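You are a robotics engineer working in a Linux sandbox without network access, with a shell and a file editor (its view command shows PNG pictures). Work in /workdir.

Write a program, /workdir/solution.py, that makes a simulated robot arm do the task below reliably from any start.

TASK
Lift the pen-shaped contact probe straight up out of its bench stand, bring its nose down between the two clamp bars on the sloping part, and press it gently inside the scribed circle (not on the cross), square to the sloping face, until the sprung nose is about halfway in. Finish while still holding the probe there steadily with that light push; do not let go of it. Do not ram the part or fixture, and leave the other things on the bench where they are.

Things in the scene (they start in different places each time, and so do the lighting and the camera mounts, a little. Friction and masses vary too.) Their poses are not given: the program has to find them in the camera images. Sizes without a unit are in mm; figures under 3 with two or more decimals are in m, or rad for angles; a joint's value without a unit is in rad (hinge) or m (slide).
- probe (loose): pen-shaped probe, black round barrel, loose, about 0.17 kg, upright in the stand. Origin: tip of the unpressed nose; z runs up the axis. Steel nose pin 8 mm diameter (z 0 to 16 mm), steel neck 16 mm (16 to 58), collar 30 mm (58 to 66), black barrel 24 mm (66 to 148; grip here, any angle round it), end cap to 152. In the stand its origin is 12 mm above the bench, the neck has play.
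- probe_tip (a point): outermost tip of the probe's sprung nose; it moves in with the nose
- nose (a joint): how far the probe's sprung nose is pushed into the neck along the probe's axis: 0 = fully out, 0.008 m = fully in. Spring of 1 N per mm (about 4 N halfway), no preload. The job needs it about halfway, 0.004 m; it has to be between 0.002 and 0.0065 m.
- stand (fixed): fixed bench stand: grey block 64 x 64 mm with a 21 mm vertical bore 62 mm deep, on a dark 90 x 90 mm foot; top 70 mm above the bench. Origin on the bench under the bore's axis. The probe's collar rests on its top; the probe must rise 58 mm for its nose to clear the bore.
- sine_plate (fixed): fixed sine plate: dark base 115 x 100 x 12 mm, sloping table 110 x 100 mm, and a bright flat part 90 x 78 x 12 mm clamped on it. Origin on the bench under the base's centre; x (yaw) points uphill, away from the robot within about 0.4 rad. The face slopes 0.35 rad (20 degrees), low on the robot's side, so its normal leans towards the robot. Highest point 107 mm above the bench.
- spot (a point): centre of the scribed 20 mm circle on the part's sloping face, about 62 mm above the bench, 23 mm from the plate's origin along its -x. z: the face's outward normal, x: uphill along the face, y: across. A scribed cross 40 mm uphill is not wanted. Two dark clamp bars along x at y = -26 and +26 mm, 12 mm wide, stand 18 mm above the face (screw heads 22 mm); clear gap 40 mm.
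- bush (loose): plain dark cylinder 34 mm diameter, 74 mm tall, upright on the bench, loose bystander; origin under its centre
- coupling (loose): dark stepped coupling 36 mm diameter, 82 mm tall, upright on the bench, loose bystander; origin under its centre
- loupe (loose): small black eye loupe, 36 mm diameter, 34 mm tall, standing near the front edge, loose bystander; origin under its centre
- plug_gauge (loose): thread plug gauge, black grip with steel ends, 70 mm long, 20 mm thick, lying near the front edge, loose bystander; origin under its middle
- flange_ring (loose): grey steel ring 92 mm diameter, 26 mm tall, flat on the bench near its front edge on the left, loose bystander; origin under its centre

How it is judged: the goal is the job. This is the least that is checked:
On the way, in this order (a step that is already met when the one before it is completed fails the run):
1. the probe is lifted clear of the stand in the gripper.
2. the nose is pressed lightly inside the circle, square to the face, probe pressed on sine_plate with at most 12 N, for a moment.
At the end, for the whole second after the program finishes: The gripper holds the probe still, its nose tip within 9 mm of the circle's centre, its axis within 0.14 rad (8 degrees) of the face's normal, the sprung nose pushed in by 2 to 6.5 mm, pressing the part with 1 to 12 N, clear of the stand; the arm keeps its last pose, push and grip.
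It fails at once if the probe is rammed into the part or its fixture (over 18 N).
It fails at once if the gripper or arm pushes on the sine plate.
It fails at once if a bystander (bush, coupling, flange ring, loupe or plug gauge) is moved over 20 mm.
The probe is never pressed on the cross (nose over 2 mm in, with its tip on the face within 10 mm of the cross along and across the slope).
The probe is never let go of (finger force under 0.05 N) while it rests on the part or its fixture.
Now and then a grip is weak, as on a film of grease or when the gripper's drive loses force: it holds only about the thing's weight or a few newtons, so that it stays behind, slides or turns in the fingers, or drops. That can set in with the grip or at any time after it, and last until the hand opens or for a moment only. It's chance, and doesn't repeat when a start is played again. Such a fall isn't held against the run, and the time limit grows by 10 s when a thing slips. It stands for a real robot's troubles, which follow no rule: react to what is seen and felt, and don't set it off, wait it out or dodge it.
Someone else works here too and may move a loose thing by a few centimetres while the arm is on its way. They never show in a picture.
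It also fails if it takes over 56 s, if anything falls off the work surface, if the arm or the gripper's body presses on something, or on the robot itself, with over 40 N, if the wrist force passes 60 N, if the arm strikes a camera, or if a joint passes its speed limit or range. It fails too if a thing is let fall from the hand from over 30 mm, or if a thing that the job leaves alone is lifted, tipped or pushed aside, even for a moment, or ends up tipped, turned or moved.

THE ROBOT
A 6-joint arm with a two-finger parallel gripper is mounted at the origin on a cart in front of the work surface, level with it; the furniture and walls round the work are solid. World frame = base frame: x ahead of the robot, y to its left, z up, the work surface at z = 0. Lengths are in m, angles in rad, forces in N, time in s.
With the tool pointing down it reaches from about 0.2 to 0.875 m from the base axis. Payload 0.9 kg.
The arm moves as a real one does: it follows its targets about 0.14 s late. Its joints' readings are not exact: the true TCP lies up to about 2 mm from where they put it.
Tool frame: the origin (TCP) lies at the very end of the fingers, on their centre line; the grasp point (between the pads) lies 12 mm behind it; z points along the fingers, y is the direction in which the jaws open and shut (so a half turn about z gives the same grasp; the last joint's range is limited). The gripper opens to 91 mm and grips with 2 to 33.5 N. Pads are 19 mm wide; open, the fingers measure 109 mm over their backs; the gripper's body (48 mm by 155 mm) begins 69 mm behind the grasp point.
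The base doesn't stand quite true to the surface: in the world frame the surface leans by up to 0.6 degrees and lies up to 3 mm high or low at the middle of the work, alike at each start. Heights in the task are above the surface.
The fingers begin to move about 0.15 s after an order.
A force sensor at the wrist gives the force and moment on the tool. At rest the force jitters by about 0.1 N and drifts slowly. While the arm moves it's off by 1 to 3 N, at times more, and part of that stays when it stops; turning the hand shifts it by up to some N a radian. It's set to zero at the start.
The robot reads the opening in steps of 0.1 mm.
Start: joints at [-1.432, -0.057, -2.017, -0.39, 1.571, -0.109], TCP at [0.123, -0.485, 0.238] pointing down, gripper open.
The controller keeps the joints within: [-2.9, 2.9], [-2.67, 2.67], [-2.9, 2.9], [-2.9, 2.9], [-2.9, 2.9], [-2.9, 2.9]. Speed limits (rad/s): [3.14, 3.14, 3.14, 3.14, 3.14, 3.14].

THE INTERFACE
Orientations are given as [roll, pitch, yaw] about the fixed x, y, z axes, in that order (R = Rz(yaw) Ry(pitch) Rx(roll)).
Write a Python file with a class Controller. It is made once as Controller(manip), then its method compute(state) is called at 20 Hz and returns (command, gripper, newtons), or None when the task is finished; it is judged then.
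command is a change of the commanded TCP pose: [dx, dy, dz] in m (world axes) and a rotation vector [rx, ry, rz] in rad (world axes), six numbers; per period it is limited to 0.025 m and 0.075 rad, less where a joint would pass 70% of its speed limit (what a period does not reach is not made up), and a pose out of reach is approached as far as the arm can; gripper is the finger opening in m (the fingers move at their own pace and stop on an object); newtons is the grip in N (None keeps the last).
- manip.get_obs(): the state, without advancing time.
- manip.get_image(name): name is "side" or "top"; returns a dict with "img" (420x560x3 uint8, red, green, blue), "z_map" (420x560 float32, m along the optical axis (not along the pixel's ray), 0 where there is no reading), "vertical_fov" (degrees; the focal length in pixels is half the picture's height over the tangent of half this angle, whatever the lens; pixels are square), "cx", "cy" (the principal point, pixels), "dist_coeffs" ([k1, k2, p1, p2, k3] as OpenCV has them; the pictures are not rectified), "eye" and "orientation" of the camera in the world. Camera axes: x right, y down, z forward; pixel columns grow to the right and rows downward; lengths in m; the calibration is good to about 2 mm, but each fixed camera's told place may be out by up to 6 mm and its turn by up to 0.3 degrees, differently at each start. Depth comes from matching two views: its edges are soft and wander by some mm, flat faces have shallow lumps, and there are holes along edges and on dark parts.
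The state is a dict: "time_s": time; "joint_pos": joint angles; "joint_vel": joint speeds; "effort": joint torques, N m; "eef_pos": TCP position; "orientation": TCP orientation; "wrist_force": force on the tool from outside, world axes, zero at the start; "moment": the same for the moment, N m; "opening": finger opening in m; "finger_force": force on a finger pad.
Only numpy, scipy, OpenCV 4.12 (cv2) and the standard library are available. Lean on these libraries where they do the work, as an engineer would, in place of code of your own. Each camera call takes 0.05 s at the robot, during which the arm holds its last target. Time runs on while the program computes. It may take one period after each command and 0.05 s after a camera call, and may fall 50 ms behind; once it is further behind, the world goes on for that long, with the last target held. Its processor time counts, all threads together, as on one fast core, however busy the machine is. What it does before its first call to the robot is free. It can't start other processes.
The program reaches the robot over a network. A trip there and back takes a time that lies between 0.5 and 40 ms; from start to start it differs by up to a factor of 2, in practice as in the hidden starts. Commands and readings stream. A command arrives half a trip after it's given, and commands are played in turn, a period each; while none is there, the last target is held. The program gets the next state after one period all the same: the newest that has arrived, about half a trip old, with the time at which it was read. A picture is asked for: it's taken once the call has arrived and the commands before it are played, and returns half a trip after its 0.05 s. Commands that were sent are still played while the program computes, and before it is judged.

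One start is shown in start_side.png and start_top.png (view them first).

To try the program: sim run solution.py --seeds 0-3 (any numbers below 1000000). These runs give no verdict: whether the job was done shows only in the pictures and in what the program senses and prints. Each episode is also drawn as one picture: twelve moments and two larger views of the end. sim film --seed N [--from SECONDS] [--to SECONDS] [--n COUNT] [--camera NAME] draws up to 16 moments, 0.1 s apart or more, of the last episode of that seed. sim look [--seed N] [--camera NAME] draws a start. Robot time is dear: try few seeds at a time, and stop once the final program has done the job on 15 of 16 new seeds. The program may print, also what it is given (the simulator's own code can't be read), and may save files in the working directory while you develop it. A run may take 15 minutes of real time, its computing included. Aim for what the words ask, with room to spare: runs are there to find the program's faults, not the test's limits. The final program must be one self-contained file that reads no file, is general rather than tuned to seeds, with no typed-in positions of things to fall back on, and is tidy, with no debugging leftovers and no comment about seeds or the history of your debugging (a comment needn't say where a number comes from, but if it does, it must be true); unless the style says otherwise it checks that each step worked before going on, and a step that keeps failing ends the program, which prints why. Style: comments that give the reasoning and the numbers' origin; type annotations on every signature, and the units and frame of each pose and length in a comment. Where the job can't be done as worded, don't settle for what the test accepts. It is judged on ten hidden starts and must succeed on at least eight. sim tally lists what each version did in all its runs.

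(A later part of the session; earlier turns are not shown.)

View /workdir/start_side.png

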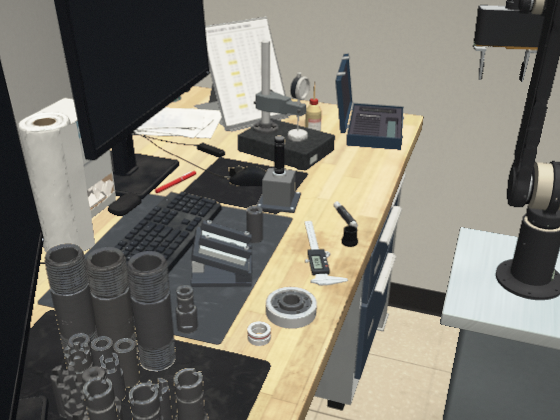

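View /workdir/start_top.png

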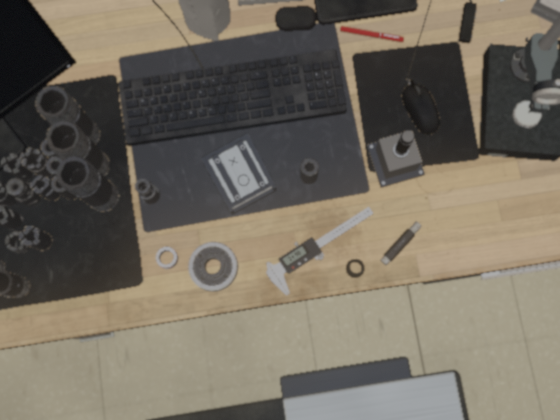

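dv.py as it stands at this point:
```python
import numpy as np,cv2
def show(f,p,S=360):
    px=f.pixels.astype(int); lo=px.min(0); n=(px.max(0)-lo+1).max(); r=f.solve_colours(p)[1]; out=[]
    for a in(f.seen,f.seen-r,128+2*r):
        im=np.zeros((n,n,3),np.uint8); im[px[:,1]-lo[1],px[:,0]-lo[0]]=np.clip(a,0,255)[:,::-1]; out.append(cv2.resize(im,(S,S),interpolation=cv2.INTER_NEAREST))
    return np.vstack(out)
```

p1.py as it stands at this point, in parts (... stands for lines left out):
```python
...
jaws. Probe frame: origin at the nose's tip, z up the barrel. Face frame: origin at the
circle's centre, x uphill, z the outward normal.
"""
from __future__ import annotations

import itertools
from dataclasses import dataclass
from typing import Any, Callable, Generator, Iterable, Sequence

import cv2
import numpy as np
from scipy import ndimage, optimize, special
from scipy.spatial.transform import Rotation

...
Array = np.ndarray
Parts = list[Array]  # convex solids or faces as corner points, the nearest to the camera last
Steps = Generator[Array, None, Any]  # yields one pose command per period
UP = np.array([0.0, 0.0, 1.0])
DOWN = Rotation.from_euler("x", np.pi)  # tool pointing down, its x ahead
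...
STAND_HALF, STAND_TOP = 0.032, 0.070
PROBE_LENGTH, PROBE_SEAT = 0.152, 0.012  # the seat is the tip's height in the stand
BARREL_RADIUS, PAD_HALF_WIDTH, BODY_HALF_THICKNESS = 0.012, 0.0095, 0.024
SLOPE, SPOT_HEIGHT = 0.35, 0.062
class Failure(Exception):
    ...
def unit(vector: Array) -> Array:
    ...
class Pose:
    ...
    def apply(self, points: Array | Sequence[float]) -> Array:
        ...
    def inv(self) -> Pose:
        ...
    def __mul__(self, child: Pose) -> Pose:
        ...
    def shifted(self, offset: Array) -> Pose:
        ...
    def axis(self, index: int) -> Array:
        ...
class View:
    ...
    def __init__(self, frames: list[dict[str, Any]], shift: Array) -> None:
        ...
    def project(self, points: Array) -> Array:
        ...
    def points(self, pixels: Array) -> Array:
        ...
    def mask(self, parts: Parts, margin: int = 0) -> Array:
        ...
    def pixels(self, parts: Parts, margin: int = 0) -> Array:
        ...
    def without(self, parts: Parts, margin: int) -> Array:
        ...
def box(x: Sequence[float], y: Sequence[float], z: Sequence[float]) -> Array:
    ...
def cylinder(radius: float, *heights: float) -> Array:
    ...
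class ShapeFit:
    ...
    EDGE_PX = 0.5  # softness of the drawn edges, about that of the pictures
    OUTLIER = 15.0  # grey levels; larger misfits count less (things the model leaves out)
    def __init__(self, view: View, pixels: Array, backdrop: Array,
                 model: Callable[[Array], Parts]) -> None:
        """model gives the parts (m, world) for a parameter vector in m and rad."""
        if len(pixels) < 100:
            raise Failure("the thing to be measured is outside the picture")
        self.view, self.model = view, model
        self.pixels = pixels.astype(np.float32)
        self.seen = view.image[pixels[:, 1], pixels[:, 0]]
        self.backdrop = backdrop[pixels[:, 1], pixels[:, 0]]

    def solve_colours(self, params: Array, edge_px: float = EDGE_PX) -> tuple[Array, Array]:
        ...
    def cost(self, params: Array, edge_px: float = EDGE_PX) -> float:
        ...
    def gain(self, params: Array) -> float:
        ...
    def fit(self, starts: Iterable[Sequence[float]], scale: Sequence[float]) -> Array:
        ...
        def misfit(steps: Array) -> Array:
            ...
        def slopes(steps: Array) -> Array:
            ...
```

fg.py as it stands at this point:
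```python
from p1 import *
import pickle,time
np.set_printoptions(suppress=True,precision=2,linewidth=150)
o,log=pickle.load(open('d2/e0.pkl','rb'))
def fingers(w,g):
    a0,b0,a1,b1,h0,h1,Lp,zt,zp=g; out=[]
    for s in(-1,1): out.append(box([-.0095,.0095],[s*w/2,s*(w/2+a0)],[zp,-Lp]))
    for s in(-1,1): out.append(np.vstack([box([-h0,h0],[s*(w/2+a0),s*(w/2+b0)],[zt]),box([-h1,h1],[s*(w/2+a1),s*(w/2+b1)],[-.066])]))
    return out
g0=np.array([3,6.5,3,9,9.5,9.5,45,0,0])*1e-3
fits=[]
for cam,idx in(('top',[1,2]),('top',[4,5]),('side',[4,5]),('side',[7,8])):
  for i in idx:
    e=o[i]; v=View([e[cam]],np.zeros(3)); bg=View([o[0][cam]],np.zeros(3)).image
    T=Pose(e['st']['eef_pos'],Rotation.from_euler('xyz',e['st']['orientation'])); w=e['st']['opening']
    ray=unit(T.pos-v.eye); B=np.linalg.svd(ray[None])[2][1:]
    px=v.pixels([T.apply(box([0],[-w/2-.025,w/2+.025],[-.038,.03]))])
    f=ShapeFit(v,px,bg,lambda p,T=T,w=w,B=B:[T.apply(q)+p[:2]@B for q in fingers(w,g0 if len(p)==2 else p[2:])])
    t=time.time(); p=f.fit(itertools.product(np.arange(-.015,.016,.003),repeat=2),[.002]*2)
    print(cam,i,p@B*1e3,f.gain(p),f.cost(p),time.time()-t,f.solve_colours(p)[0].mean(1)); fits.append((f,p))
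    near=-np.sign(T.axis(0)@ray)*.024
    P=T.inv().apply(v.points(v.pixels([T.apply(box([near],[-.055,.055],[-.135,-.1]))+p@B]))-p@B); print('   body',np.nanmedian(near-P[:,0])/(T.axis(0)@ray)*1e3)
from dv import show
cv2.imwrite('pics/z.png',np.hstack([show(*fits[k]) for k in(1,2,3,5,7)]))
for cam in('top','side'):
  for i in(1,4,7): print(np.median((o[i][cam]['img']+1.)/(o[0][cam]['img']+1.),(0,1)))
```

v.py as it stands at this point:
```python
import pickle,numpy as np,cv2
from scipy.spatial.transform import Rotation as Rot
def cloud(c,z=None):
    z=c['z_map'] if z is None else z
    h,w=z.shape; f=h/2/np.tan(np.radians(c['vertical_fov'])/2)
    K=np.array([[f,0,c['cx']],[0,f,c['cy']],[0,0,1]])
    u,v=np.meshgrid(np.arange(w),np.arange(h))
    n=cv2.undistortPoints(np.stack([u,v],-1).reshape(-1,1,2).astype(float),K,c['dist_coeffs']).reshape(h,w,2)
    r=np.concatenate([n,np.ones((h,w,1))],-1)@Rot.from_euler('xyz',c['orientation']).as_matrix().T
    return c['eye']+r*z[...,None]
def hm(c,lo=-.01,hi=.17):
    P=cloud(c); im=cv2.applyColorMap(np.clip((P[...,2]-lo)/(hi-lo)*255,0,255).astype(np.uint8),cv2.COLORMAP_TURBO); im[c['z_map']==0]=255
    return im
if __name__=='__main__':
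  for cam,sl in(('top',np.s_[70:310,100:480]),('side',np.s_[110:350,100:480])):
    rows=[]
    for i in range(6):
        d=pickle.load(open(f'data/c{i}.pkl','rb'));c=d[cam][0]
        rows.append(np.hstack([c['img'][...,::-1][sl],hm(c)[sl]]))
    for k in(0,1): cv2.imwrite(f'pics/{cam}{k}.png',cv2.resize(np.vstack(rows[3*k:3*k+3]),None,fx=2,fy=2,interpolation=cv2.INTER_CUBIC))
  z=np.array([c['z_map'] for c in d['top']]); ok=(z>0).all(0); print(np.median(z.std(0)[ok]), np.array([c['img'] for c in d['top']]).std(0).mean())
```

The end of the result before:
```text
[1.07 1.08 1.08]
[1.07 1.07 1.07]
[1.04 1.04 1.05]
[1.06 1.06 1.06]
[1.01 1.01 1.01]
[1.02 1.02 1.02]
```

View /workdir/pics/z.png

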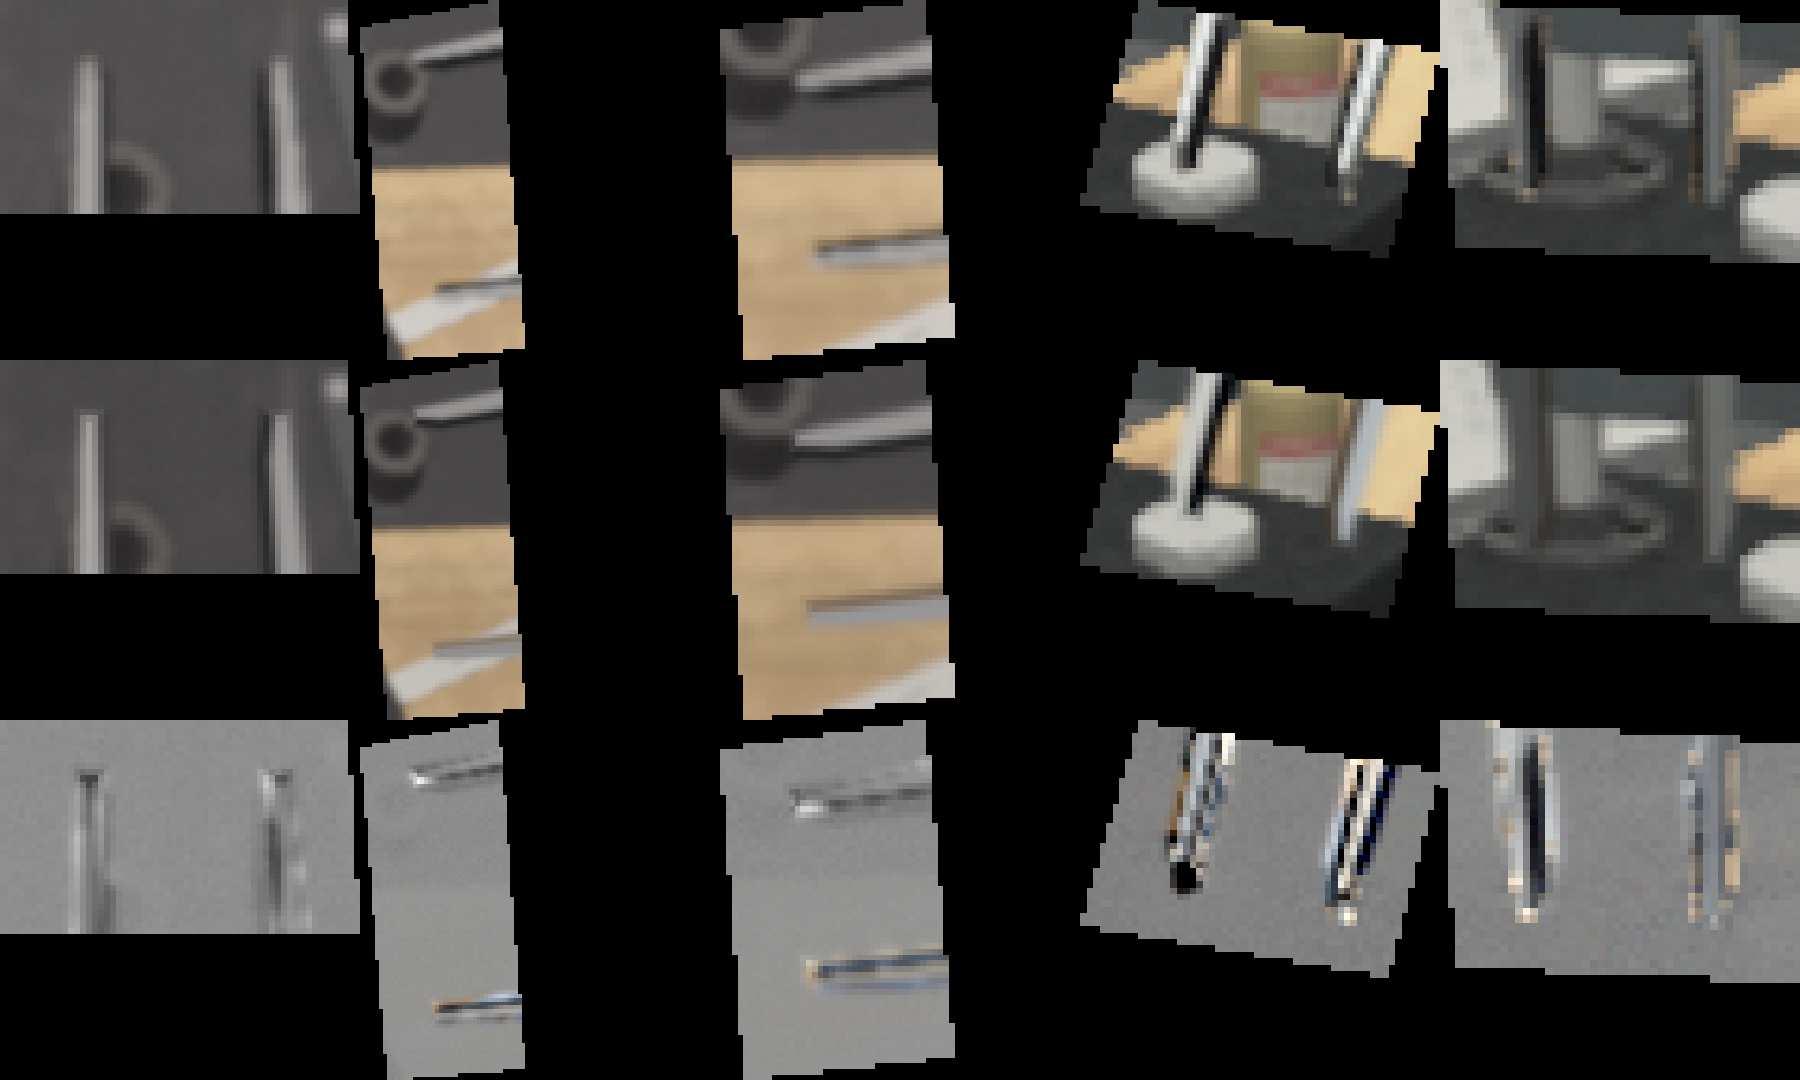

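```bash
cd /workdir; python3 - <<'E'
s=open('p1.py').read()
s=s.replace('''        self.backdrop = backdrop[pixels[:, 1], pixels[:, 0]]
''','''        # The cameras adjust their exposure as the arm comes into view.
        exposure = np.median((view.image[::8, ::8] + 1) / (backdrop[::8, ::8] + 1))
        self.backdrop = exposure * backdrop[pixels[:, 1], pixels[:, 0]]
''')
open('p1.py','w').write(s)
s=open('fg.py').read()
a=s.index('def fingers');b=s.index('g0=')
s=s[:a]+'''def fingers(w,g,near):
    a0,b0,a1,b1,h0,h1,Lp,zt,zp=g; out=[]
    bl=lambda s,xs:np.vstack([box(xs*h0,[s*(w/2+a0),s*(w/2+b0)],[zt]),box(xs*h1,[s*(w/2+a1),s*(w/2+b1)],[-.066])])
    for s in(-1,1): out.append(bl(s,np.array([-1,1])))
    for s in(-1,1): out.append(box([-.0095,.0095],[s*w/2,s*(w/2+a0)],[zp,-Lp]))
    for s in(-1,1): out.append(bl(s,np.array([near])))
    return out
'''+s[b:]
s=s.replace("B=B:[","B=B,n=-np.sign(T.axis(0)@ray):[").replace("else p[2:])","else p[2:],n)").replace("[3,6.5,3,9,9.5,9.5,45,0,0]","[2,6,2,9,9.5,9.5,40,0,0]")
s=s[:s.index('from dv')]+'''
def res(x):
    return np.concatenate([fits[k][0].solve_colours(np.r_[fits[k//2*2][1]+x[9+2*(k//2):11+2*(k//2)]*1e-3,g0+x[:9]*1e-3])[1].ravel() for k in range(8)]+[x[:9]*np.array([1,1,1,1,30,30,1,3000,30])])
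r=optimize.least_squares(res,np.zeros(17),lambda x:optimize.approx_fprime(x,res,.1),loss='soft_l1',f_scale=15,max_nfev=30); print(g0*1e3+r.x[:9],r.x[9:])
from dv import show
x=r.x
cv2.imwrite('pics/z.png',np.hstack([show(fits[k][0],np.r_[fits[k//2*2][1]+x[9+2*(k//2):11+2*(k//2)]*1e-3,g0+x[:9]*1e-3]) for k in(1,2,3,5,7)]))
'''
open('fg.py','w').write(s)
E
python3 fg.py
cat > p2.py <<'E'


# ---------------------------------------------------------------------------- the scene


def probe_parts(pose: Pose, lowest: float = 0.0) -> Parts:
    """The probe at pose (world), from the height lowest (m, probe frame) up, seen from above."""
    sections = [(0.004, 0.0, 0.016), (0.008, 0.016, 0.058), (0.015, 0.058, 0.066),
                (0.015, 0.066), (BARREL_RADIUS, 0.066, PROBE_LENGTH), (0.011, PROBE_LENGTH)]
    return [pose.apply(cylinder(*section)) for section in sections if section[1] >= lowest]


class Bench:
    """The work surface, and the heights above it, as the top camera sees them."""

    CELL = 0.002  # m, about a pixel of the top camera on the bench
    NEAR, FAR = 0.25, 0.80  # m from the base axis: where the arm works well, pointing down

    def __init__(self, view: View) -> None:
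        self.view = view
        points = view.points(np.argwhere(np.isfinite(view.depth))[:, ::-1])
        reach = np.hypot(points[:, 0], points[:, 1])
        points = points[(points[:, 0] > self.NEAR) & (reach < self.FAR) & (points[:, 2] > -0.03)]
        # Camera error, offset and lean together leave the surface within 20 mm of z = 0.
        low = points[points[:, 2] < 0.02][::20]
        design = np.c_[low[:, :2], np.ones(len(low))]
        self.plane = optimize.least_squares(lambda p: design @ p - low[:, 2], np.zeros(3),
                                            loss="cauchy", f_scale=0.002).x  # z = ax + by + c
        self.lean = Rotation.from_rotvec([self.plane[1], -self.plane[0], 0])
        self.points = points  # m, world
        self.heights = points[:, 2] - points[:, :2] @ self.plane[:2] - self.plane[2]  # m

    def pose(self, x: float, y: float, yaw: float, height: float = 0.0) -> Pose:
        """World pose of a frame standing on the surface at x, y, raised by height (m, rad)."""
        rot = self.lean * Rotation.from_euler("z", yaw)
        return Pose(np.array([x, y, self.plane @ [x, y, 1]]) + rot.apply(UP * height), rot)

    def blobs(self, low: float, high: float) -> list[Array]:
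        """Connected groups of points (m, world) between two heights above the surface (m)."""
        points = self.points[(self.heights > low) & (self.heights < high)]
        cells = ((points[:, :2] + self.FAR) / (2 * self.CELL)).astype(int)
        grid = np.zeros((int(self.FAR / self.CELL) + 1,) * 2, bool)
        grid[cells[:, 0], cells[:, 1]] = True
        labels = ndimage.label(grid, np.ones((3, 3)))[0][cells[:, 0], cells[:, 1]]
        return [points[labels == label] for label in np.flatnonzero(np.bincount(labels) >= 20)]

    def around(self, centre: Array, inner: float, outer: float) -> Array:
        """Heights (m) of the points in a ring (radii in m) round the vertical through centre."""
        distance = np.linalg.norm(self.points[:, :2] - centre[:2], axis=1)
        return self.heights[(distance >= inner) & (distance < outer)]

    def find_stand(self) -> Pose:
        """World pose of the stand's origin: a square block with the probe upright in it."""
        def is_probe_top(centre: Array) -> bool:
            ring = self.around(centre, 0.020, 0.030)
            return (len(ring) > 50 and abs(np.median(ring) - STAND_TOP) < 0.012
                    and self.around(centre, 0.0, 0.03).max() < 0.19)

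        def model(p: Array) -> Parts:
            stand = self.pose(*p)
            half = [-STAND_HALF, STAND_HALF]
            return ([stand.apply(box(half, half, [0.008, STAND_TOP])),
                     stand.apply(box(half, half, [STAND_TOP]))]
                    + probe_parts(self.pose(*p, PROBE_SEAT), lowest=0.058))

        # The end cap stands 164 mm above the bench.
        tops = [np.median(blob, axis=0) for blob in self.blobs(0.14, 0.19)]
        found = []
        for x, y, _ in filter(is_probe_top, tops):
            outline = [self.pose(x, y, 0).apply(cylinder(0.046, 0.04, STAND_TOP)),
                       self.pose(x, y, 0).apply(cylinder(0.014, PROBE_SEAT + PROBE_LENGTH))]
            rough = ShapeFit(self.view, self.view.pixels(outline, 3), self.view.without(outline, 2), model)
            params = rough.fit([(x, y, yaw) for yaw in np.arange(0, np.pi / 2, 0.13)], [0.002, 0.002, 0.05])
            # With the outline known, the backdrop can be taken from right beside it.
            outline = model(params)
            fine = ShapeFit(self.view, self.view.pixels(outline, 2), self.view.without(outline, 2), model)
            params = fine.fit([params], [0.002, 0.002, 0.05])
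            found.append((fine.gain(params), self.pose(*params)))
        gain, stand = max(found, key=lambda item: item[0], default=(0.0, None))
        if gain < 0.5:
            raise Failure("no stand with the probe in it is seen")
        return stand

    def find_spot(self) -> Pose:
        """World pose of the face frame, from the part, its clamps and its scribed marks."""
        def face(p: Array) -> Pose:
            return self.pose(*p, SPOT_HEIGHT) * Pose(np.zeros(3), Rotation.from_euler("y", -SLOPE))

        # Face frame. The circle lies 20 mm downhill of the part's middle, the cross 20 mm uphill.
        length, stroke = [-0.025, 0.065], box([-0.008, 0.008], [-0.0006, 0.0006], [0])
        shapes = [box([-1, 1], [-1, 1], [0]) * 0.1, box(length, [-0.039, 0.039], [0]),
                  cylinder(0.0106, 0), cylinder(0.0094, 0)]
        shapes += [Rotation.from_euler("z", s * np.pi / 4).apply(stroke) + [0.04, 0, 0] for s in (-1, 1)]
        shapes += [box(length, [s * 0.020, s * 0.032], [0, 0.018]) for s in (-1, 1)]
        table = box([-0.031, 0.071], [-0.046, 0.046], [0])

        found = []
        for blob in self.blobs(0.04, 0.115):
            centre, size, angle = cv2.minAreaRect(blob[:, :2].astype(np.float32))
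            if min(size) < 0.085 or max(size) > 0.18:  # the table is 110 x 100 mm
                continue
            params = None
            starts = [(centre[0] + dx - 0.023 * np.cos(yaw), centre[1] + dy - 0.023 * np.sin(yaw), yaw)
                      for yaw in [(np.radians(angle) + np.pi / 4) % (np.pi / 2) - np.pi / 4]
                      for dx, dy in itertools.product(np.arange(-0.012, 0.013, 0.004), repeat=2)]
            params = np.mean(starts, axis=0)
            for _ in range(2):  # the second time on a patch that lies wholly on the table
                fit = ShapeFit(self.view, self.view.pixels([face(params).apply(table)]), self.view.image,
                               lambda p: [face(p).apply(shape) for shape in shapes])
                params = fit.fit(starts, [0.002, 0.002, 0.04])
                starts = [params]
            _, part, line, inside = fit.solve_colours(params)[0].mean(axis=1)[:4]
            print('   plate',part,line,inside,fit.cost(params),fit.seen.std(),size); self.dbg=(fit,params)
            if line < 0.8 * min(part, inside):  # there is a dark ring on a bright face
                found.append((fit.cost(params) / fit.seen.std(), face(params)))
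        misfit, spot = min(found, key=lambda item: item[0], default=(np.inf, None))
        if misfit > 0.4:
            raise Failure("no sloping part with a scribed circle is seen")
        return spot
E
cat p1.py p2.py | sed 's/found.append((fine.gain/self.dbs=(fine,params); print("   stand",fine.gain(params),params-[x,y,0]); &/' > pp.py; cat > t2.py <<'E'
from pp import *
import pickle,time
from dv import show
np.set_printoptions(suppress=True,precision=4,linewidth=150)
ims=[]
for i in range(6):
    d=pickle.load(open(f'data/c{i}.pkl','rb')); t=time.time()
    b=Bench(View(d['top'],np.zeros(3))); t1=time.time(); s=b.find_stand(); t2=time.time(); p=b.find_spot(); print(i,b.plane,s.pos,p.pos,p.rot.as_euler('xyz'),t1-t,t2-t1,time.time()-t2)
    print('   face depth',np.nanmedian(p.inv().apply(b.view.points(b.view.pixels([p.apply(box([-.01,.05],[-.007,.007],[0]))])))[:,2]))
    ims.append(np.vstack([show(*b.dbs,S=250),show(*b.dbg,S=250)]))
cv2.imwrite('pics/y.png',np.hstack(ims))
E
python3 t2.py
```

View /workdir/pics/z.png

View /workdir/pics/y.png

```text
top 1 [ 1.79 -1.46  0.58] 0.6485141870839446 2.216913929604548 0.09682440757751465 [268.17 125.61  16.64  29.02 132.91 157.07]
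   body 0.5668971001399491
top 2 [ 1.99 -1.45  0.63] 0.7360824516771021 2.414826337932512 0.08249759674072266 [214.55 140.62  20.26  30.43 144.2  157.48]
   body 0.6085466693398969
top 4 [ 3.15 -1.29  0.73] 0.6410378456463712 2.19159079354731 0.0869452953338623 [129.59 171.6   28.5   76.86 154.17 142.48]
   body -1.4307484589718598
top 5 [ 3.18 -1.32  0.73] 0.6753324005383583 2.4731364959099595 0.06579208374023438 [136.72 161.29  27.41  73.55 153.56 144.07]
   body -0.9937886799899242
side 4 [-1.75  2.89 -8.06] 0.587435760081404 3.6080870883623293 0.06844663619995117 [ 97.93 109.77  10.6   -6.9  229.51 227.22]
   body -5.326912341009347
side 5 [-1.63  2.81 -7.79] 0.593289618183539 5.5382767388922876 0.06867337226867676 [ 87.82 110.24   7.38 -17.36 236.22 223.87]
   body -4.665374497004981
side 7 [ 0.    2.48 -5.91] 0.6439694901375828 3.6127245420074927 0.08958077430725098 [132.38  98.23  13.08  77.67 115.96  86.97]
   body -2.3151861684165325
side 8 [-0.22  2.5  -6.13] 0.5602959501932173 4.307541105788811 0.07318115234375 [119.11 117.71  16.1   41.36 108.19  91.19]
   body -2.854084461060387
[ 2.95  6.17  2.95  9.83  7.59  7.37 39.75  0.   -1.83] [ 0.37  1.21  0.53 -0.37 -0.13  0.35 -0.12 -1.09]
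   stand 0.8421134860651308 [ 0.0052 -0.0028  1.1235]
   plate 179.3645737383019 132.29948750372841 175.02889097452623 6.320968217174525 40.490227 (0.10420872271060944, 0.11555156856775284)
0 [ 0.0101 -0.0048  0.0015] [ 0.5642 -0.0798  0.0076] [0.5219 0.1933 0.0678] [-0.0014 -0.3611 -0.3243] 0.07388925552368164 0.09353113174438477 0.07761764526367188
   face depth -0.0009333041248423823
   stand 0.8666354261031385 [0.0045 0.0013 1.2341]
   plate 179.4244562676845 121.17027588170656 173.20254795063587 7.325201966245047 41.660072 (0.11569297313690186, 0.10452081263065338)
   plate 43.06239627538451 55.678639199488465 57.23863537980177 10.516296442016754 14.242615 (0.102320097386837, 0.1373175084590912)
1 [ 0.0051 -0.0111 -0.0002] [0.5308 0.1744 0.0005] [ 0.5029 -0.111   0.0656] [-0.0122 -0.3544  0.0701] 0.04139399528503418 0.09085273742675781 0.2654120922088623
   face depth -0.0035187829245515584
   stand 0.8447692421889791 [ 0.0028 -0.0013  1.4776]
   plate 160.28734702653347 105.88872153681287 157.1555021570836 6.171649545556838 34.58105 (0.11266160011291504, 0.10630358010530472)
   plate 45.66359492811335 67.23209752982287 52.370161288754424 10.265259802457592 13.392861 (0.09608118236064911, 0.1345815658569336)
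2 [ 0.0065 -0.0034 -0.0046] [ 0.5525  0.2435 -0.0018] [ 0.514  -0.1067  0.0612] [-0.0059 -0.3549  0.3605] 0.0638580322265625 0.11326146125793457 0.2705836296081543
   face depth -0.0011251389469699447
   stand 0.8417107879395764 [ 0.0018 -0.002   0.2271]
   plate 200.02490507736033 131.58680524153186 193.00450997286444 6.9710138300338045 45.955555 (0.10131769627332687, 0.11365074664354324)
   plate 46.09006845946061 58.77064479163959 58.410840941930495 10.088022962975996 13.714725 (0.09872280806303024, 0.13211670517921448)
3 [ 0.0071 -0.0069 -0.0001] [ 0.5765 -0.0673  0.0045] [0.5448 0.1907 0.0645] [-0.0039 -0.3592 -0.3872] 0.04918646812438965 0.0827631950378418 0.26399755477905273
   face depth -0.0020222348137089174
   stand 0.8711633833850218 [ 0.0018 -0.0007  1.1161]
   plate 175.91811177197505 123.69507680552145 171.69502644141153 6.720348697407949 42.558235 (0.10017825663089752, 0.11748578399419785)
   plate 49.67189758179074 65.40540754869035 61.732901918806114 11.96018964749326 15.510213 (0.10251854360103607, 0.1361096352338791)
4 [ 0.0093 -0.0074 -0.0039] [ 0.5739  0.2239 -0.0002] [ 0.4987 -0.1044  0.0635] [-0.006  -0.3605 -0.1734] 0.06663322448730469 0.08322930335998535 0.35836100578308105
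   face depth -0.002295640008465029
   stand 0.8622421683911715 [ 0.0056 -0.0045  1.2395]
   plate 184.03696138074542 123.66840773849624 178.47516667554498 6.33752657361307 43.69907 (0.0986359566450119, 0.11301097273826599)
5 [ 0.0084 -0.0057 -0.0025] [ 0.554  -0.1053  0.0028] [0.5536 0.212  0.063 ] [-0.0028 -0.3599 -0.3357] 0.05962657928466797 0.11696076393127441 0.10296916961669922
   face depth -0.00254416622008663
```

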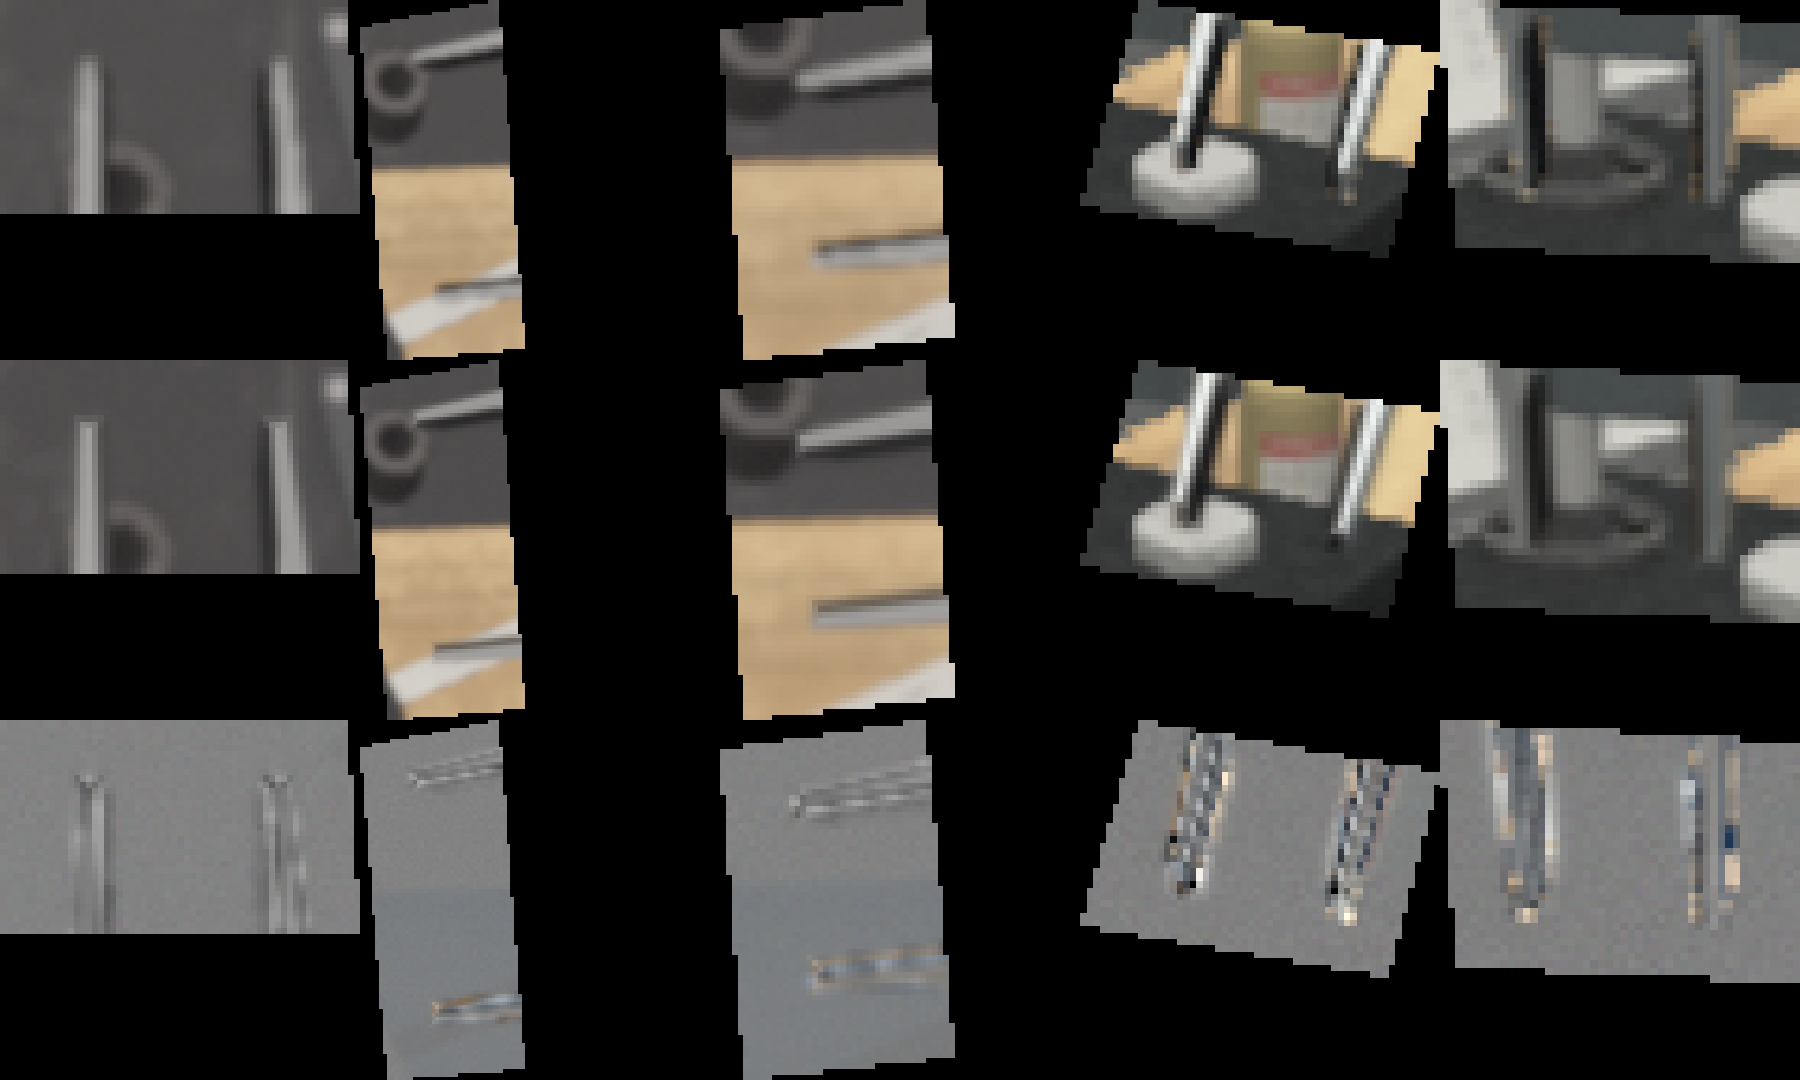

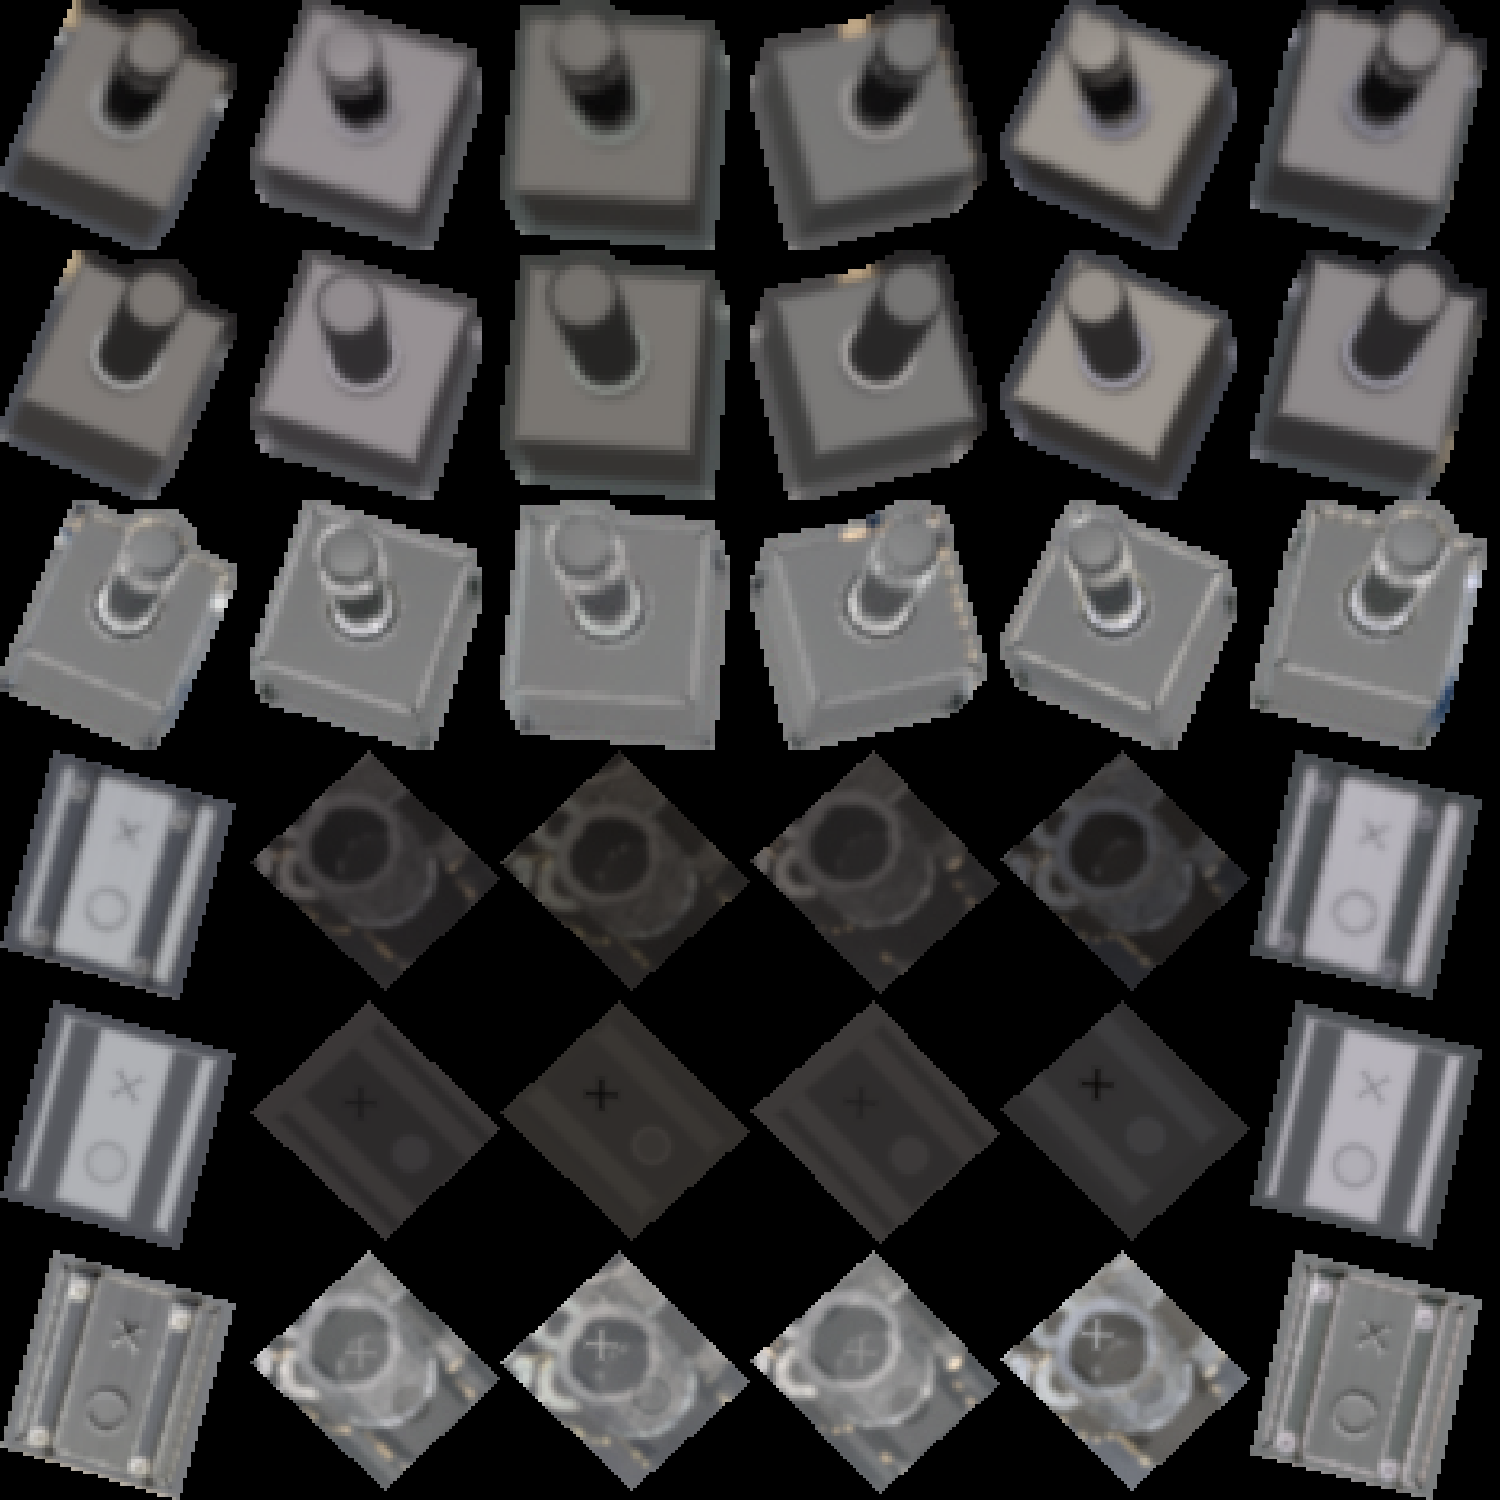

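```bash
cd /workdir; python3 - <<'E'
s=open('p2.py').read()
s=s.replace("            print('   plate',part,line,inside,fit.cost(params),fit.seen.std(),size); self.dbg=(fit,params)\n","")
s=s.replace("            params = None\n","")
a=s.index("    def blobs"); b=s.index("    def around")
s=s[:a]+'''    def blobs(self, low: float, high: float, width: float = 0.0) -> list[Array]:
        """Connected groups of points (m, world) between two heights above the surface (m).

        Whatever is narrower than width (m) is left out, which parts a thing from a slim neighbour.
        """
        points = self.points[(self.heights > low) & (self.heights < high)]
        cells = ((points[:, :2] + self.FAR) / self.CELL).astype(int)
        grid = np.zeros((int(2 * self.FAR / self.CELL) + 1,) * 2, np.uint8)
        grid[cells[:, 0], cells[:, 1]] = 1
        grid = cv2.morphologyEx(grid, cv2.MORPH_CLOSE, np.ones((3, 3), np.uint8))
        disc = cv2.getStructuringElement(cv2.MORPH_ELLIPSE, (int(width / self.CELL) | 1,) * 2)
        labels = cv2.connectedComponents(cv2.morphologyEx(grid, cv2.MORPH_OPEN, disc))[1]
        labels = labels[cells[:, 0], cells[:, 1]]
        return [points[labels == n] for n in np.flatnonzero(np.bincount(labels) >= 20) if n]

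'''+s[b:]
s=s.replace("CELL = 0.002  # m, about a pixel of the top camera on the bench","CELL = 0.004  # m, about two pixels of the top camera on the bench")
s=s.replace("self.blobs(0.04, 0.115)","self.blobs(0.04, 0.115, width=0.045)")
s=s.replace('''            starts = [(centre[0] + dx - 0.023 * np.cos(yaw), centre[1] + dy - 0.023 * np.sin(yaw), yaw)
                      for yaw in [(np.radians(angle) + np.pi / 4) % (np.pi / 2) - np.pi / 4]
                      for dx, dy in itertools.product(np.arange(-0.012, 0.013, 0.004), repeat=2)]
            params = np.mean(starts, axis=0)
''','''            yaw = (np.radians(angle) + np.pi / 4) % (np.pi / 2) - np.pi / 4  # uphill is away
            params = np.array([centre[0] - 0.023 * np.cos(yaw), centre[1] - 0.023 * np.sin(yaw), yaw])
            starts = params + box([-0.01, 0, 0.01], np.arange(-0.012, 0.013, 0.004), [-0.15, 0, 0.15])
''')
s=s.replace("from typing","from typing")
s=s.replace('''class Bench:''','''def finger_parts(tool: Pose, opening: float, eye: Array) -> list[Parts]:
    """The two fingers at a world pose, opening m apart, the one farther from eye (m) first.

    Sizes are fitted to pictures of the hand: a black pad 3 mm thick and 40 mm long, on a
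    15 mm wide blade that thickens from 3 mm at its tip to 7 mm at its root.
    """
    facing = np.sign(tool.inv().apply(eye))
    fingers = []
    for side in (-facing[1], facing[1]):
        def across(*offsets: float) -> Array:
            return side * (opening / 2 + np.array(offsets))

        def blade(x: Sequence[float]) -> Array:
            return np.vstack([box(x, across(0.003, 0.0062), [0]), box(x, across(0.003, 0.0098), [-0.066])])

        pad = box([-PAD_HALF_WIDTH, PAD_HALF_WIDTH], across(0, 0.003), [-0.0018, -0.040])
        solids = [pad, blade([-0.0075, 0.0075])]
        if side * tool.inv().apply(eye)[1] < opening / 2 + 0.1:  # the pad is not behind the blade
            solids.reverse()
        fingers.append([tool.apply(part) for part in solids + [blade([0.0075 * facing[0]])]])
    return fingers


def camera_error(view: View, backdrop: Array, tool: Pose, opening: float) -> Array:
    """Shift (m, world) of the camera that puts the fingers it sees where the arm says they are.

    Over the small work area a wrong turn of the camera looks like a wrong place, so one
    shift across the line of sight takes up both.
    """
    across = np.linalg.svd((tool.pos - view.eye)[None])[2][1:]
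    fingers = sum(finger_parts(tool, opening, view.eye), [])
    half = opening / 2 + 0.028
    pixels = view.pixels([tool.apply(box([0], [-half, half], [-0.038, 0.030]))])
    fit = ShapeFit(view, pixels, backdrop, lambda p: [part + p @ across for part in fingers])
    # 6 mm of place, 0.3 degrees at 1.3 m and the arm's own 2 mm make 15 mm at the worst.
    params = fit.fit(itertools.product(np.arange(-0.015, 0.016, 0.003), repeat=2), [0.002, 0.002])
    if fit.gain(params) < 0.35 or np.abs(params).max() > 0.02:
        raise Failure("the fingers are not recognised in a camera's picture")
    return -params @ across


def held_probe(view: View, backdrop: Array, tool: Pose, opening: float, expected: Pose) -> Pose | None:
    """The probe's pose in the tool frame as the side camera sees it; None if it is unclear.

    The pads leave the probe three freedoms from the expected pose (tool frame): along its
    axis, across the pads, and turning between them.
    """
    far, near = finger_parts(tool, opening, view.eye)
    pivot = np.array([0, 0, -0.02])  # middle of the pads, tool frame

    def in_hand(p: Array) -> Pose:
        turn = Rotation.from_euler("y", p[2])
        return Pose(pivot - turn.apply(pivot), turn) * expected * Pose(np.array([p[0], 0, p[1]]), Rotation.identity())

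    # From a little deeper in the hand to where the end cap leaves the pads.
    spare = PROBE_LENGTH - expected.inv().pos[2]
    starts = box([0], np.arange(-spare, 0.013, 0.004), np.arange(-0.3, 0.31, 0.1))
    extremes = np.vstack([in_hand(p).apply(box([-0.02, 0.02], [0], [-0.01, 0.07]))
                          for p in box([0], [-spare, 0.012], [-0.3, 0, 0.3])])
    extremes[:, 2] = np.maximum(extremes[:, 2], -0.02)  # keep clear of the hand's body
    fit = ShapeFit(view, view.pixels([tool.apply(extremes)]), backdrop,
                   lambda p: far + probe_parts(tool * in_hand(p)) + near)
    params = fit.fit(starts, [0.002, 0.002, 0.03])
    return in_hand(params) if fit.gain(params) > 0.35 else None


class Bench:''')
open('p2.py','w').write(s)
E
cat > p3.py <<'E'


# ---------------------------------------------------------------------------- the arm


class ProbeLost(Exception):
    """The probe is no longer between the fingers."""


class Controller:
    """Runs the job as a generator that gives one command per period."""

    PERIOD = 0.05  # s
    OPEN = 0.06  # m: 18 mm either side of the barrel
    GRIP = 30.0  # N: near the gripper's best, which the barrel can well take
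    GRIP_AT = 0.085  # m, fingertips up the probe: the pads lie mid-barrel, the cap short of the palm
    CARRY_HEIGHT = 0.130  # m, tip above the bench: 23 mm over the plate, the tallest thing on the way
    STANDOFF = 0.012  # m, tip off the face: twice the error in the face's height
    PUSH = 4.0  # N: the nose halfway in
    SPRING = 1000.0  # N/m

    def __init__(self, manip: Any) -> None:
        self.manip = manip
        self.state: dict[str, Any] = {}
        self.opening = self.OPEN
        self.holding = False
        self.shifts = {"top": np.zeros(3), "side": np.zeros(3)}  # m, world: camera corrections
        self.steps = self.run()

    def compute(self, state: dict[str, Any]) -> tuple[Array, float, float] | None:
        """The next command, or None when the job is done or has failed."""
        self.state = state
        try:
            return next(self.steps), self.opening, self.GRIP
        except Failure as failure:
            print(f"Stopped: {failure}")
        except StopIteration:
            pass
        return None

    # -- sensing and moving

    @property
    def tool(self) -> Pose:
        """The TCP's measured pose in the world."""
        return Pose(np.array(self.state["eef_pos"]), Rotation.from_euler("xyz", self.state["orientation"]))

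    def gripping(self) -> bool:
        """Whether the fingers stand at the barrel's width (or the end cap's, a little less)."""
        return abs(self.state["opening"] - 2 * BARREL_RADIUS) < 0.007

    def look(self, camera: str, frames: int = 1) -> View:
        """A view with the camera's place corrected as far as it is known."""
        return View([self.manip.get_image(camera) for _ in range(frames)], self.shifts[camera])

    def step(self, shift: Array = np.zeros(3), turn: Array = np.zeros(3)) -> Steps:
        """One period's move of the TCP's target (m and rotation vector, world)."""
        yield np.r_[shift, turn]
        if self.holding and not self.gripping():
            self.holding = False
            raise ProbeLost

    def wait(self, seconds: float) -> Steps:
        """Stand still; returns the mean wrist force (N, world) over that time."""
        forces = []
        for _ in range(round(seconds / self.PERIOD)):
            yield from self.step()
            forces.append(self.state["wrist_force"])
        return np.mean(forces, axis=0)

    def move(self, goal: Pose, speed: float = 0.25, guard: float = 15.0) -> Steps:
        """Go straight from rest to a world pose at up to speed (m/s), and check the arrival.

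        Returns False, having stopped short, if the wrist force changes by guard (N).
        """
        rest = np.array(self.state["wrist_force"])
        for _ in range(3):  # what the speed limits cut from a pass is made up by the next
            shift, turn = goal.pos - self.tool.pos, (goal.rot * self.tool.rot.inv()).as_rotvec()
            if np.linalg.norm(shift) < 0.0007 and np.linalg.norm(turn) < 0.005:
                return True
            # 1 rad/s at the tool keeps the wrist's joints below 70 % of their limit.
            cruise = max(np.linalg.norm(shift) / speed, np.linalg.norm(turn) / 1.0, 0.1)
            ramp = np.hanning(min(12, int(cruise / self.PERIOD)) + 2)  # eases in and out
            profile = np.convolve(np.ones(int(np.ceil(cruise / self.PERIOD))), ramp)[1:-1]
            for share in profile / profile.sum():
                yield from self.step(share * shift, share * turn)
                if np.linalg.norm(self.state["wrist_force"] - rest) > guard:
                    yield from self.wait(0.3)
                    return False
            yield from self.wait(0.35)  # the arm is 0.14 s late, the network up to 0.04 s
        raise Failure("the arm does not reach a pose")

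    def travel(self, goal: Pose, speed: float = 0.25) -> Steps:
        """A move (world pose, m/s) through what should be free space."""
        if not (yield from self.move(goal, speed)):
            raise Failure("the arm met something on its way")

    def set_fingers(self, opening: float) -> Steps:
        """Order an opening (m) and wait until the fingers have stopped."""
        self.opening = opening
        yield from self.wait(0.3)
        for _ in range(20):
            before = self.state["opening"]
            yield from self.wait(0.1)
            if abs(self.state["opening"] - before) < 0.0003:
                return
        raise Failure("the fingers do not come to rest")

    # -- the job

    def run(self) -> Steps:
        """The whole job."""
        top, side = self.look("top", 4), self.look("side", 2)
        bench = Bench(top)
        stand, spot = bench.find_stand(), bench.find_spot()
        self.lookout = (stand.pos + spot.pos) / 2 * [1, 1, 0]  # m, world: middle of the work
        yield from self.calibrate({"top": top, "side": side})

        # The first pictures, and what was found in them, move with the cameras.
        top.eye, side.eye = top.eye + self.shifts["top"], side.eye + self.shifts["side"]
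        self.stand, self.spot = stand.shifted(self.shifts["top"]), spot.shifted(self.shifts["top"])
        self.bench = Bench(top)
        self.heading = self.spot.rot.as_euler("xyz")[2]  # rad: yaw of uphill
        self.seated = self.bench.pose(*self.stand.pos[:2], self.heading, PROBE_SEAT)  # probe, world
        self.backdrops = {name: view.without(probe_parts(self.seated, lowest=0.058), 2)
                          for name, view in (("top", top), ("side", side))}

        yield from self.take_from_stand()
        yield from self.approach()
        yield from self.press()

    def calibrate(self, empty: dict[str, View]) -> Steps:
        """Show the fingers to both cameras over the middle of the work, and correct the cameras."""
        place = self.lookout + UP * 0.23  # 66 mm above the standing probe
        top, side = (unit(place - empty[name].eye) for name in ("top", "side"))
        # Jaws square to both lines of sight, fingers at the same angle to each.
        along, jaws = unit(top - side), unit(np.cross(top, side))
        choices = [Rotation.from_matrix(np.c_[np.cross(y, along), y, along]) for y in (jaws, -jaws)]
        rot = min(choices, key=lambda r: (r * self.tool.rot.inv()).magnitude())
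        # The way in bends towards the base, as tall things stand at the ends of the bench.
        yield from self.travel(Pose((self.tool.pos + place) / 2 * [1, 1, 0] + UP * 0.29, self.tool.rot), 0.35)
        yield from self.travel(Pose(place, rot), 0.35)
        for name, before in empty.items():
            self.shifts[name] = camera_error(self.look(name, 2), before.image, self.tool, self.state["opening"])

    def see_probe(self) -> Pose | None:
        """The probe's pose in the tool frame, from the side camera."""
        return held_probe(self.look("side"), self.backdrops["side"], self.tool, self.state["opening"], self.held)

    def take_from_stand(self) -> Steps:
        """Grip the barrel from above and lift the probe straight out."""
        self.held = Pose(UP * self.GRIP_AT, DOWN).inv()  # probe, tool frame
        grasp = self.seated * self.held.inv()
        up = self.seated.axis(2)
        yield from self.travel(grasp.shifted(up * 0.1))
        yield from self.travel(grasp, 0.1)
        yield from self.set_fingers(0.0)
        self.holding = True
        yield from self.travel(grasp.shifted(up * (self.CARRY_HEIGHT - PROBE_SEAT)), 0.1)
        self.see_probe()

    def approach(self) -> Steps:
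        normal = self.spot.axis(2)
        yield from self.travel(self.spot.shifted(normal * (self.CARRY_HEIGHT - SPOT_HEIGHT) / normal[2]) * self.held.inv(), 0.2)
        self.see_probe()
        yield from self.move(self.spot.shifted(normal * self.STANDOFF) * self.held.inv(), 0.03, 3.5)
        self.see_probe()

    def press(self) -> Steps:
        normal = self.spot.axis(2)
        zero = yield from self.wait(0.5)
        while (self.state["wrist_force"] - zero) @ normal < 1.5:
            yield from self.step(-normal * 0.006 * self.PERIOD)
        for _ in range(10):
            yield from self.wait(0.3)
            push = ((yield from self.wait(0.3)) - zero) @ normal
            if abs(push - self.PUSH) < 0.3:
                break
            for _ in range(5):
                yield from self.step(normal * (push - self.PUSH) / self.SPRING / 5)
        self.see_probe()
E
cat > dev.py <<'E'

import pickle as _pk, os as _os, time as _tm
np.set_printoptions(suppress=True,precision=2,linewidth=170)
_C=Controller
class _M:
    def __init__(s,m,c): s.m=m; s.c=c
    def get_obs(s): return s.m.get_obs()
    def get_image(s,n):
        r=s.m.get_image(n); s.c.imgs.append((n,s.c.state,r)); return r
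FITS=[]
_fit=ShapeFit.fit
def _f(self,starts,scale):
    t=_tm.process_time(); p=_fit(self,starts,scale); FITS.append((self,p,_tm.process_time()-t)); return p
ShapeFit.fit=_f
class Controller(_C):
    def __init__(s,m):
        s.imgs=[]; s.log=[]; s.sees=[]; s.id=f'{int(_tm.time())%100000}_{_os.getpid()}_{np.random.default_rng().integers(100)}'; super().__init__(_M(m,s))
    def see_probe(s):
        r=super().see_probe(); f,p,t=FITS[-1]; s.sees.append((f.pixels,f.seen,f.solve_colours(p)[1]))
        print(f" t={s.state['time_s']:.1f} see",p*[1e3,1e3,57.3],f'gain {f.gain(p):.2f} cpu {t:.2f} open {s.state["opening"]*1e3:.1f} ff {s.state["finger_force"]:.1f}',s.state['wrist_force']); return r
    def calibrate(s,e):
        yield from super().calibrate(e)
        for f,p,t in FITS[-2:]: s.sees.append((f.pixels,f.seen,f.solve_colours(p)[1]))
        print(f" t={s.state['time_s']:.1f} cal",{k:v*1e3 for k,v in s.shifts.items()},[round(f.gain(p),2) for f,p,t in FITS[-2:]],s.state['joint_pos'])
    def hack(s,r): return r
    def compute(s,st):
        s.log.append(st)
        try: r=super().compute(st)
        except Exception as e:
            import traceback; traceback.print_exc(); print('EXC',repr(e)); r=None
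        if r is None:
            if hasattr(s,'held'):
                tip=s.spot.inv()*s.tool*s.held
                print(' end',s.id,'tip in face',tip.pos*1e3,'F',s.spot.rot.inv().apply(st['wrist_force']),'spot',s.spot.pos*1e3,'bench z',s.bench.plane@[.5,0,1]*1e3)
            _pk.dump(dict(log=s.log,imgs=s.imgs,sees=s.sees,**{k:(getattr(s,k).pos,getattr(s,k).rot) for k in('spot','stand','held') if hasattr(s,k)},shifts=s.shifts),open(f'/workdir/runs/{s.id}.pkl','wb'))
            return None
        return s.hack(r)
E
mkdir -p runs; cat p1.py p2.py > pp.py; sed -i '/ims/d' t2.py; python3 t2.py | grep -v face; cat p1.py p2.py p3.py > solution.py; cat solution.py dev.py > devsol.py; sim run devsol.py --seeds 0-2
```

```text
0 [ 0.0101 -0.0048  0.0015] [ 0.5642 -0.0798  0.0076] [0.5219 0.1933 0.0678] [-0.0014 -0.3611 -0.3243] 0.06668281555175781 0.10182857513427734 0.11272978782653809
1 [ 0.0051 -0.0111 -0.0002] [0.5308 0.1744 0.0005] [ 0.5029 -0.111   0.0656] [-0.0122 -0.3544  0.0701] 0.04895329475402832 0.10093855857849121 0.11249899864196777
2 [ 0.0065 -0.0034 -0.0046] [ 0.5525  0.2435 -0.0018] [ 0.514  -0.1067  0.0612] [-0.0059 -0.3549  0.3604] 0.0554659366607666 0.08302497863769531 0.10678815841674805
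3 [ 0.0071 -0.0069 -0.0001] [ 0.5765 -0.0673  0.0045] [0.5448 0.1907 0.0645] [-0.0039 -0.3592 -0.3872] 0.04656791687011719 0.07983207702636719 0.10295224189758301
4 [ 0.0093 -0.0074 -0.0039] [ 0.5739  0.2239 -0.0002] [ 0.4987 -0.1044  0.0635] [-0.006  -0.3605 -0.1734] 0.04483652114868164 0.06992483139038086 0.09485268592834473
5 [ 0.0084 -0.0057 -0.0025] [ 0.554  -0.1053  0.0028] [0.5536 0.212  0.063 ] [-0.0028 -0.3599 -0.3357] 0.044404029846191406 0.11419153213500977 0.12430524826049805
seed 0: ran (4.74 s, 0.18 s of it while the program computed)
  peaks (forces smoothed over 0.04 s; joint_speed as a share of its limit): {'wrist_N': 0.81, 'joint_speed': 0.26}
  printed:
    Stopped: the arm does not reach a pose
seed 1: ran (4.71 s, 0.2 s of it while the program computed)
  peaks (forces smoothed over 0.04 s; joint_speed as a share of its limit): {'wrist_N': 0.85, 'joint_speed': 0.27}
  printed:
    Stopped: the arm does not reach a pose
seed 2: ran (4.72 s, 0.21 s of it while the program computed)
  peaks (forces smoothed over 0.04 s; joint_speed as a share of its limit): {'wrist_N': 0.84, 'joint_speed': 0.26}
  printed:
    Stopped: the arm does not reach a pose
seed 0 drawn, picture: /workdir/pics/film_10_0.png
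seed 1 drawn, picture: /workdir/pics/film_10_1.png
seed 2 drawn, picture: /workdir/pics/film_10_2.png
3 run
```

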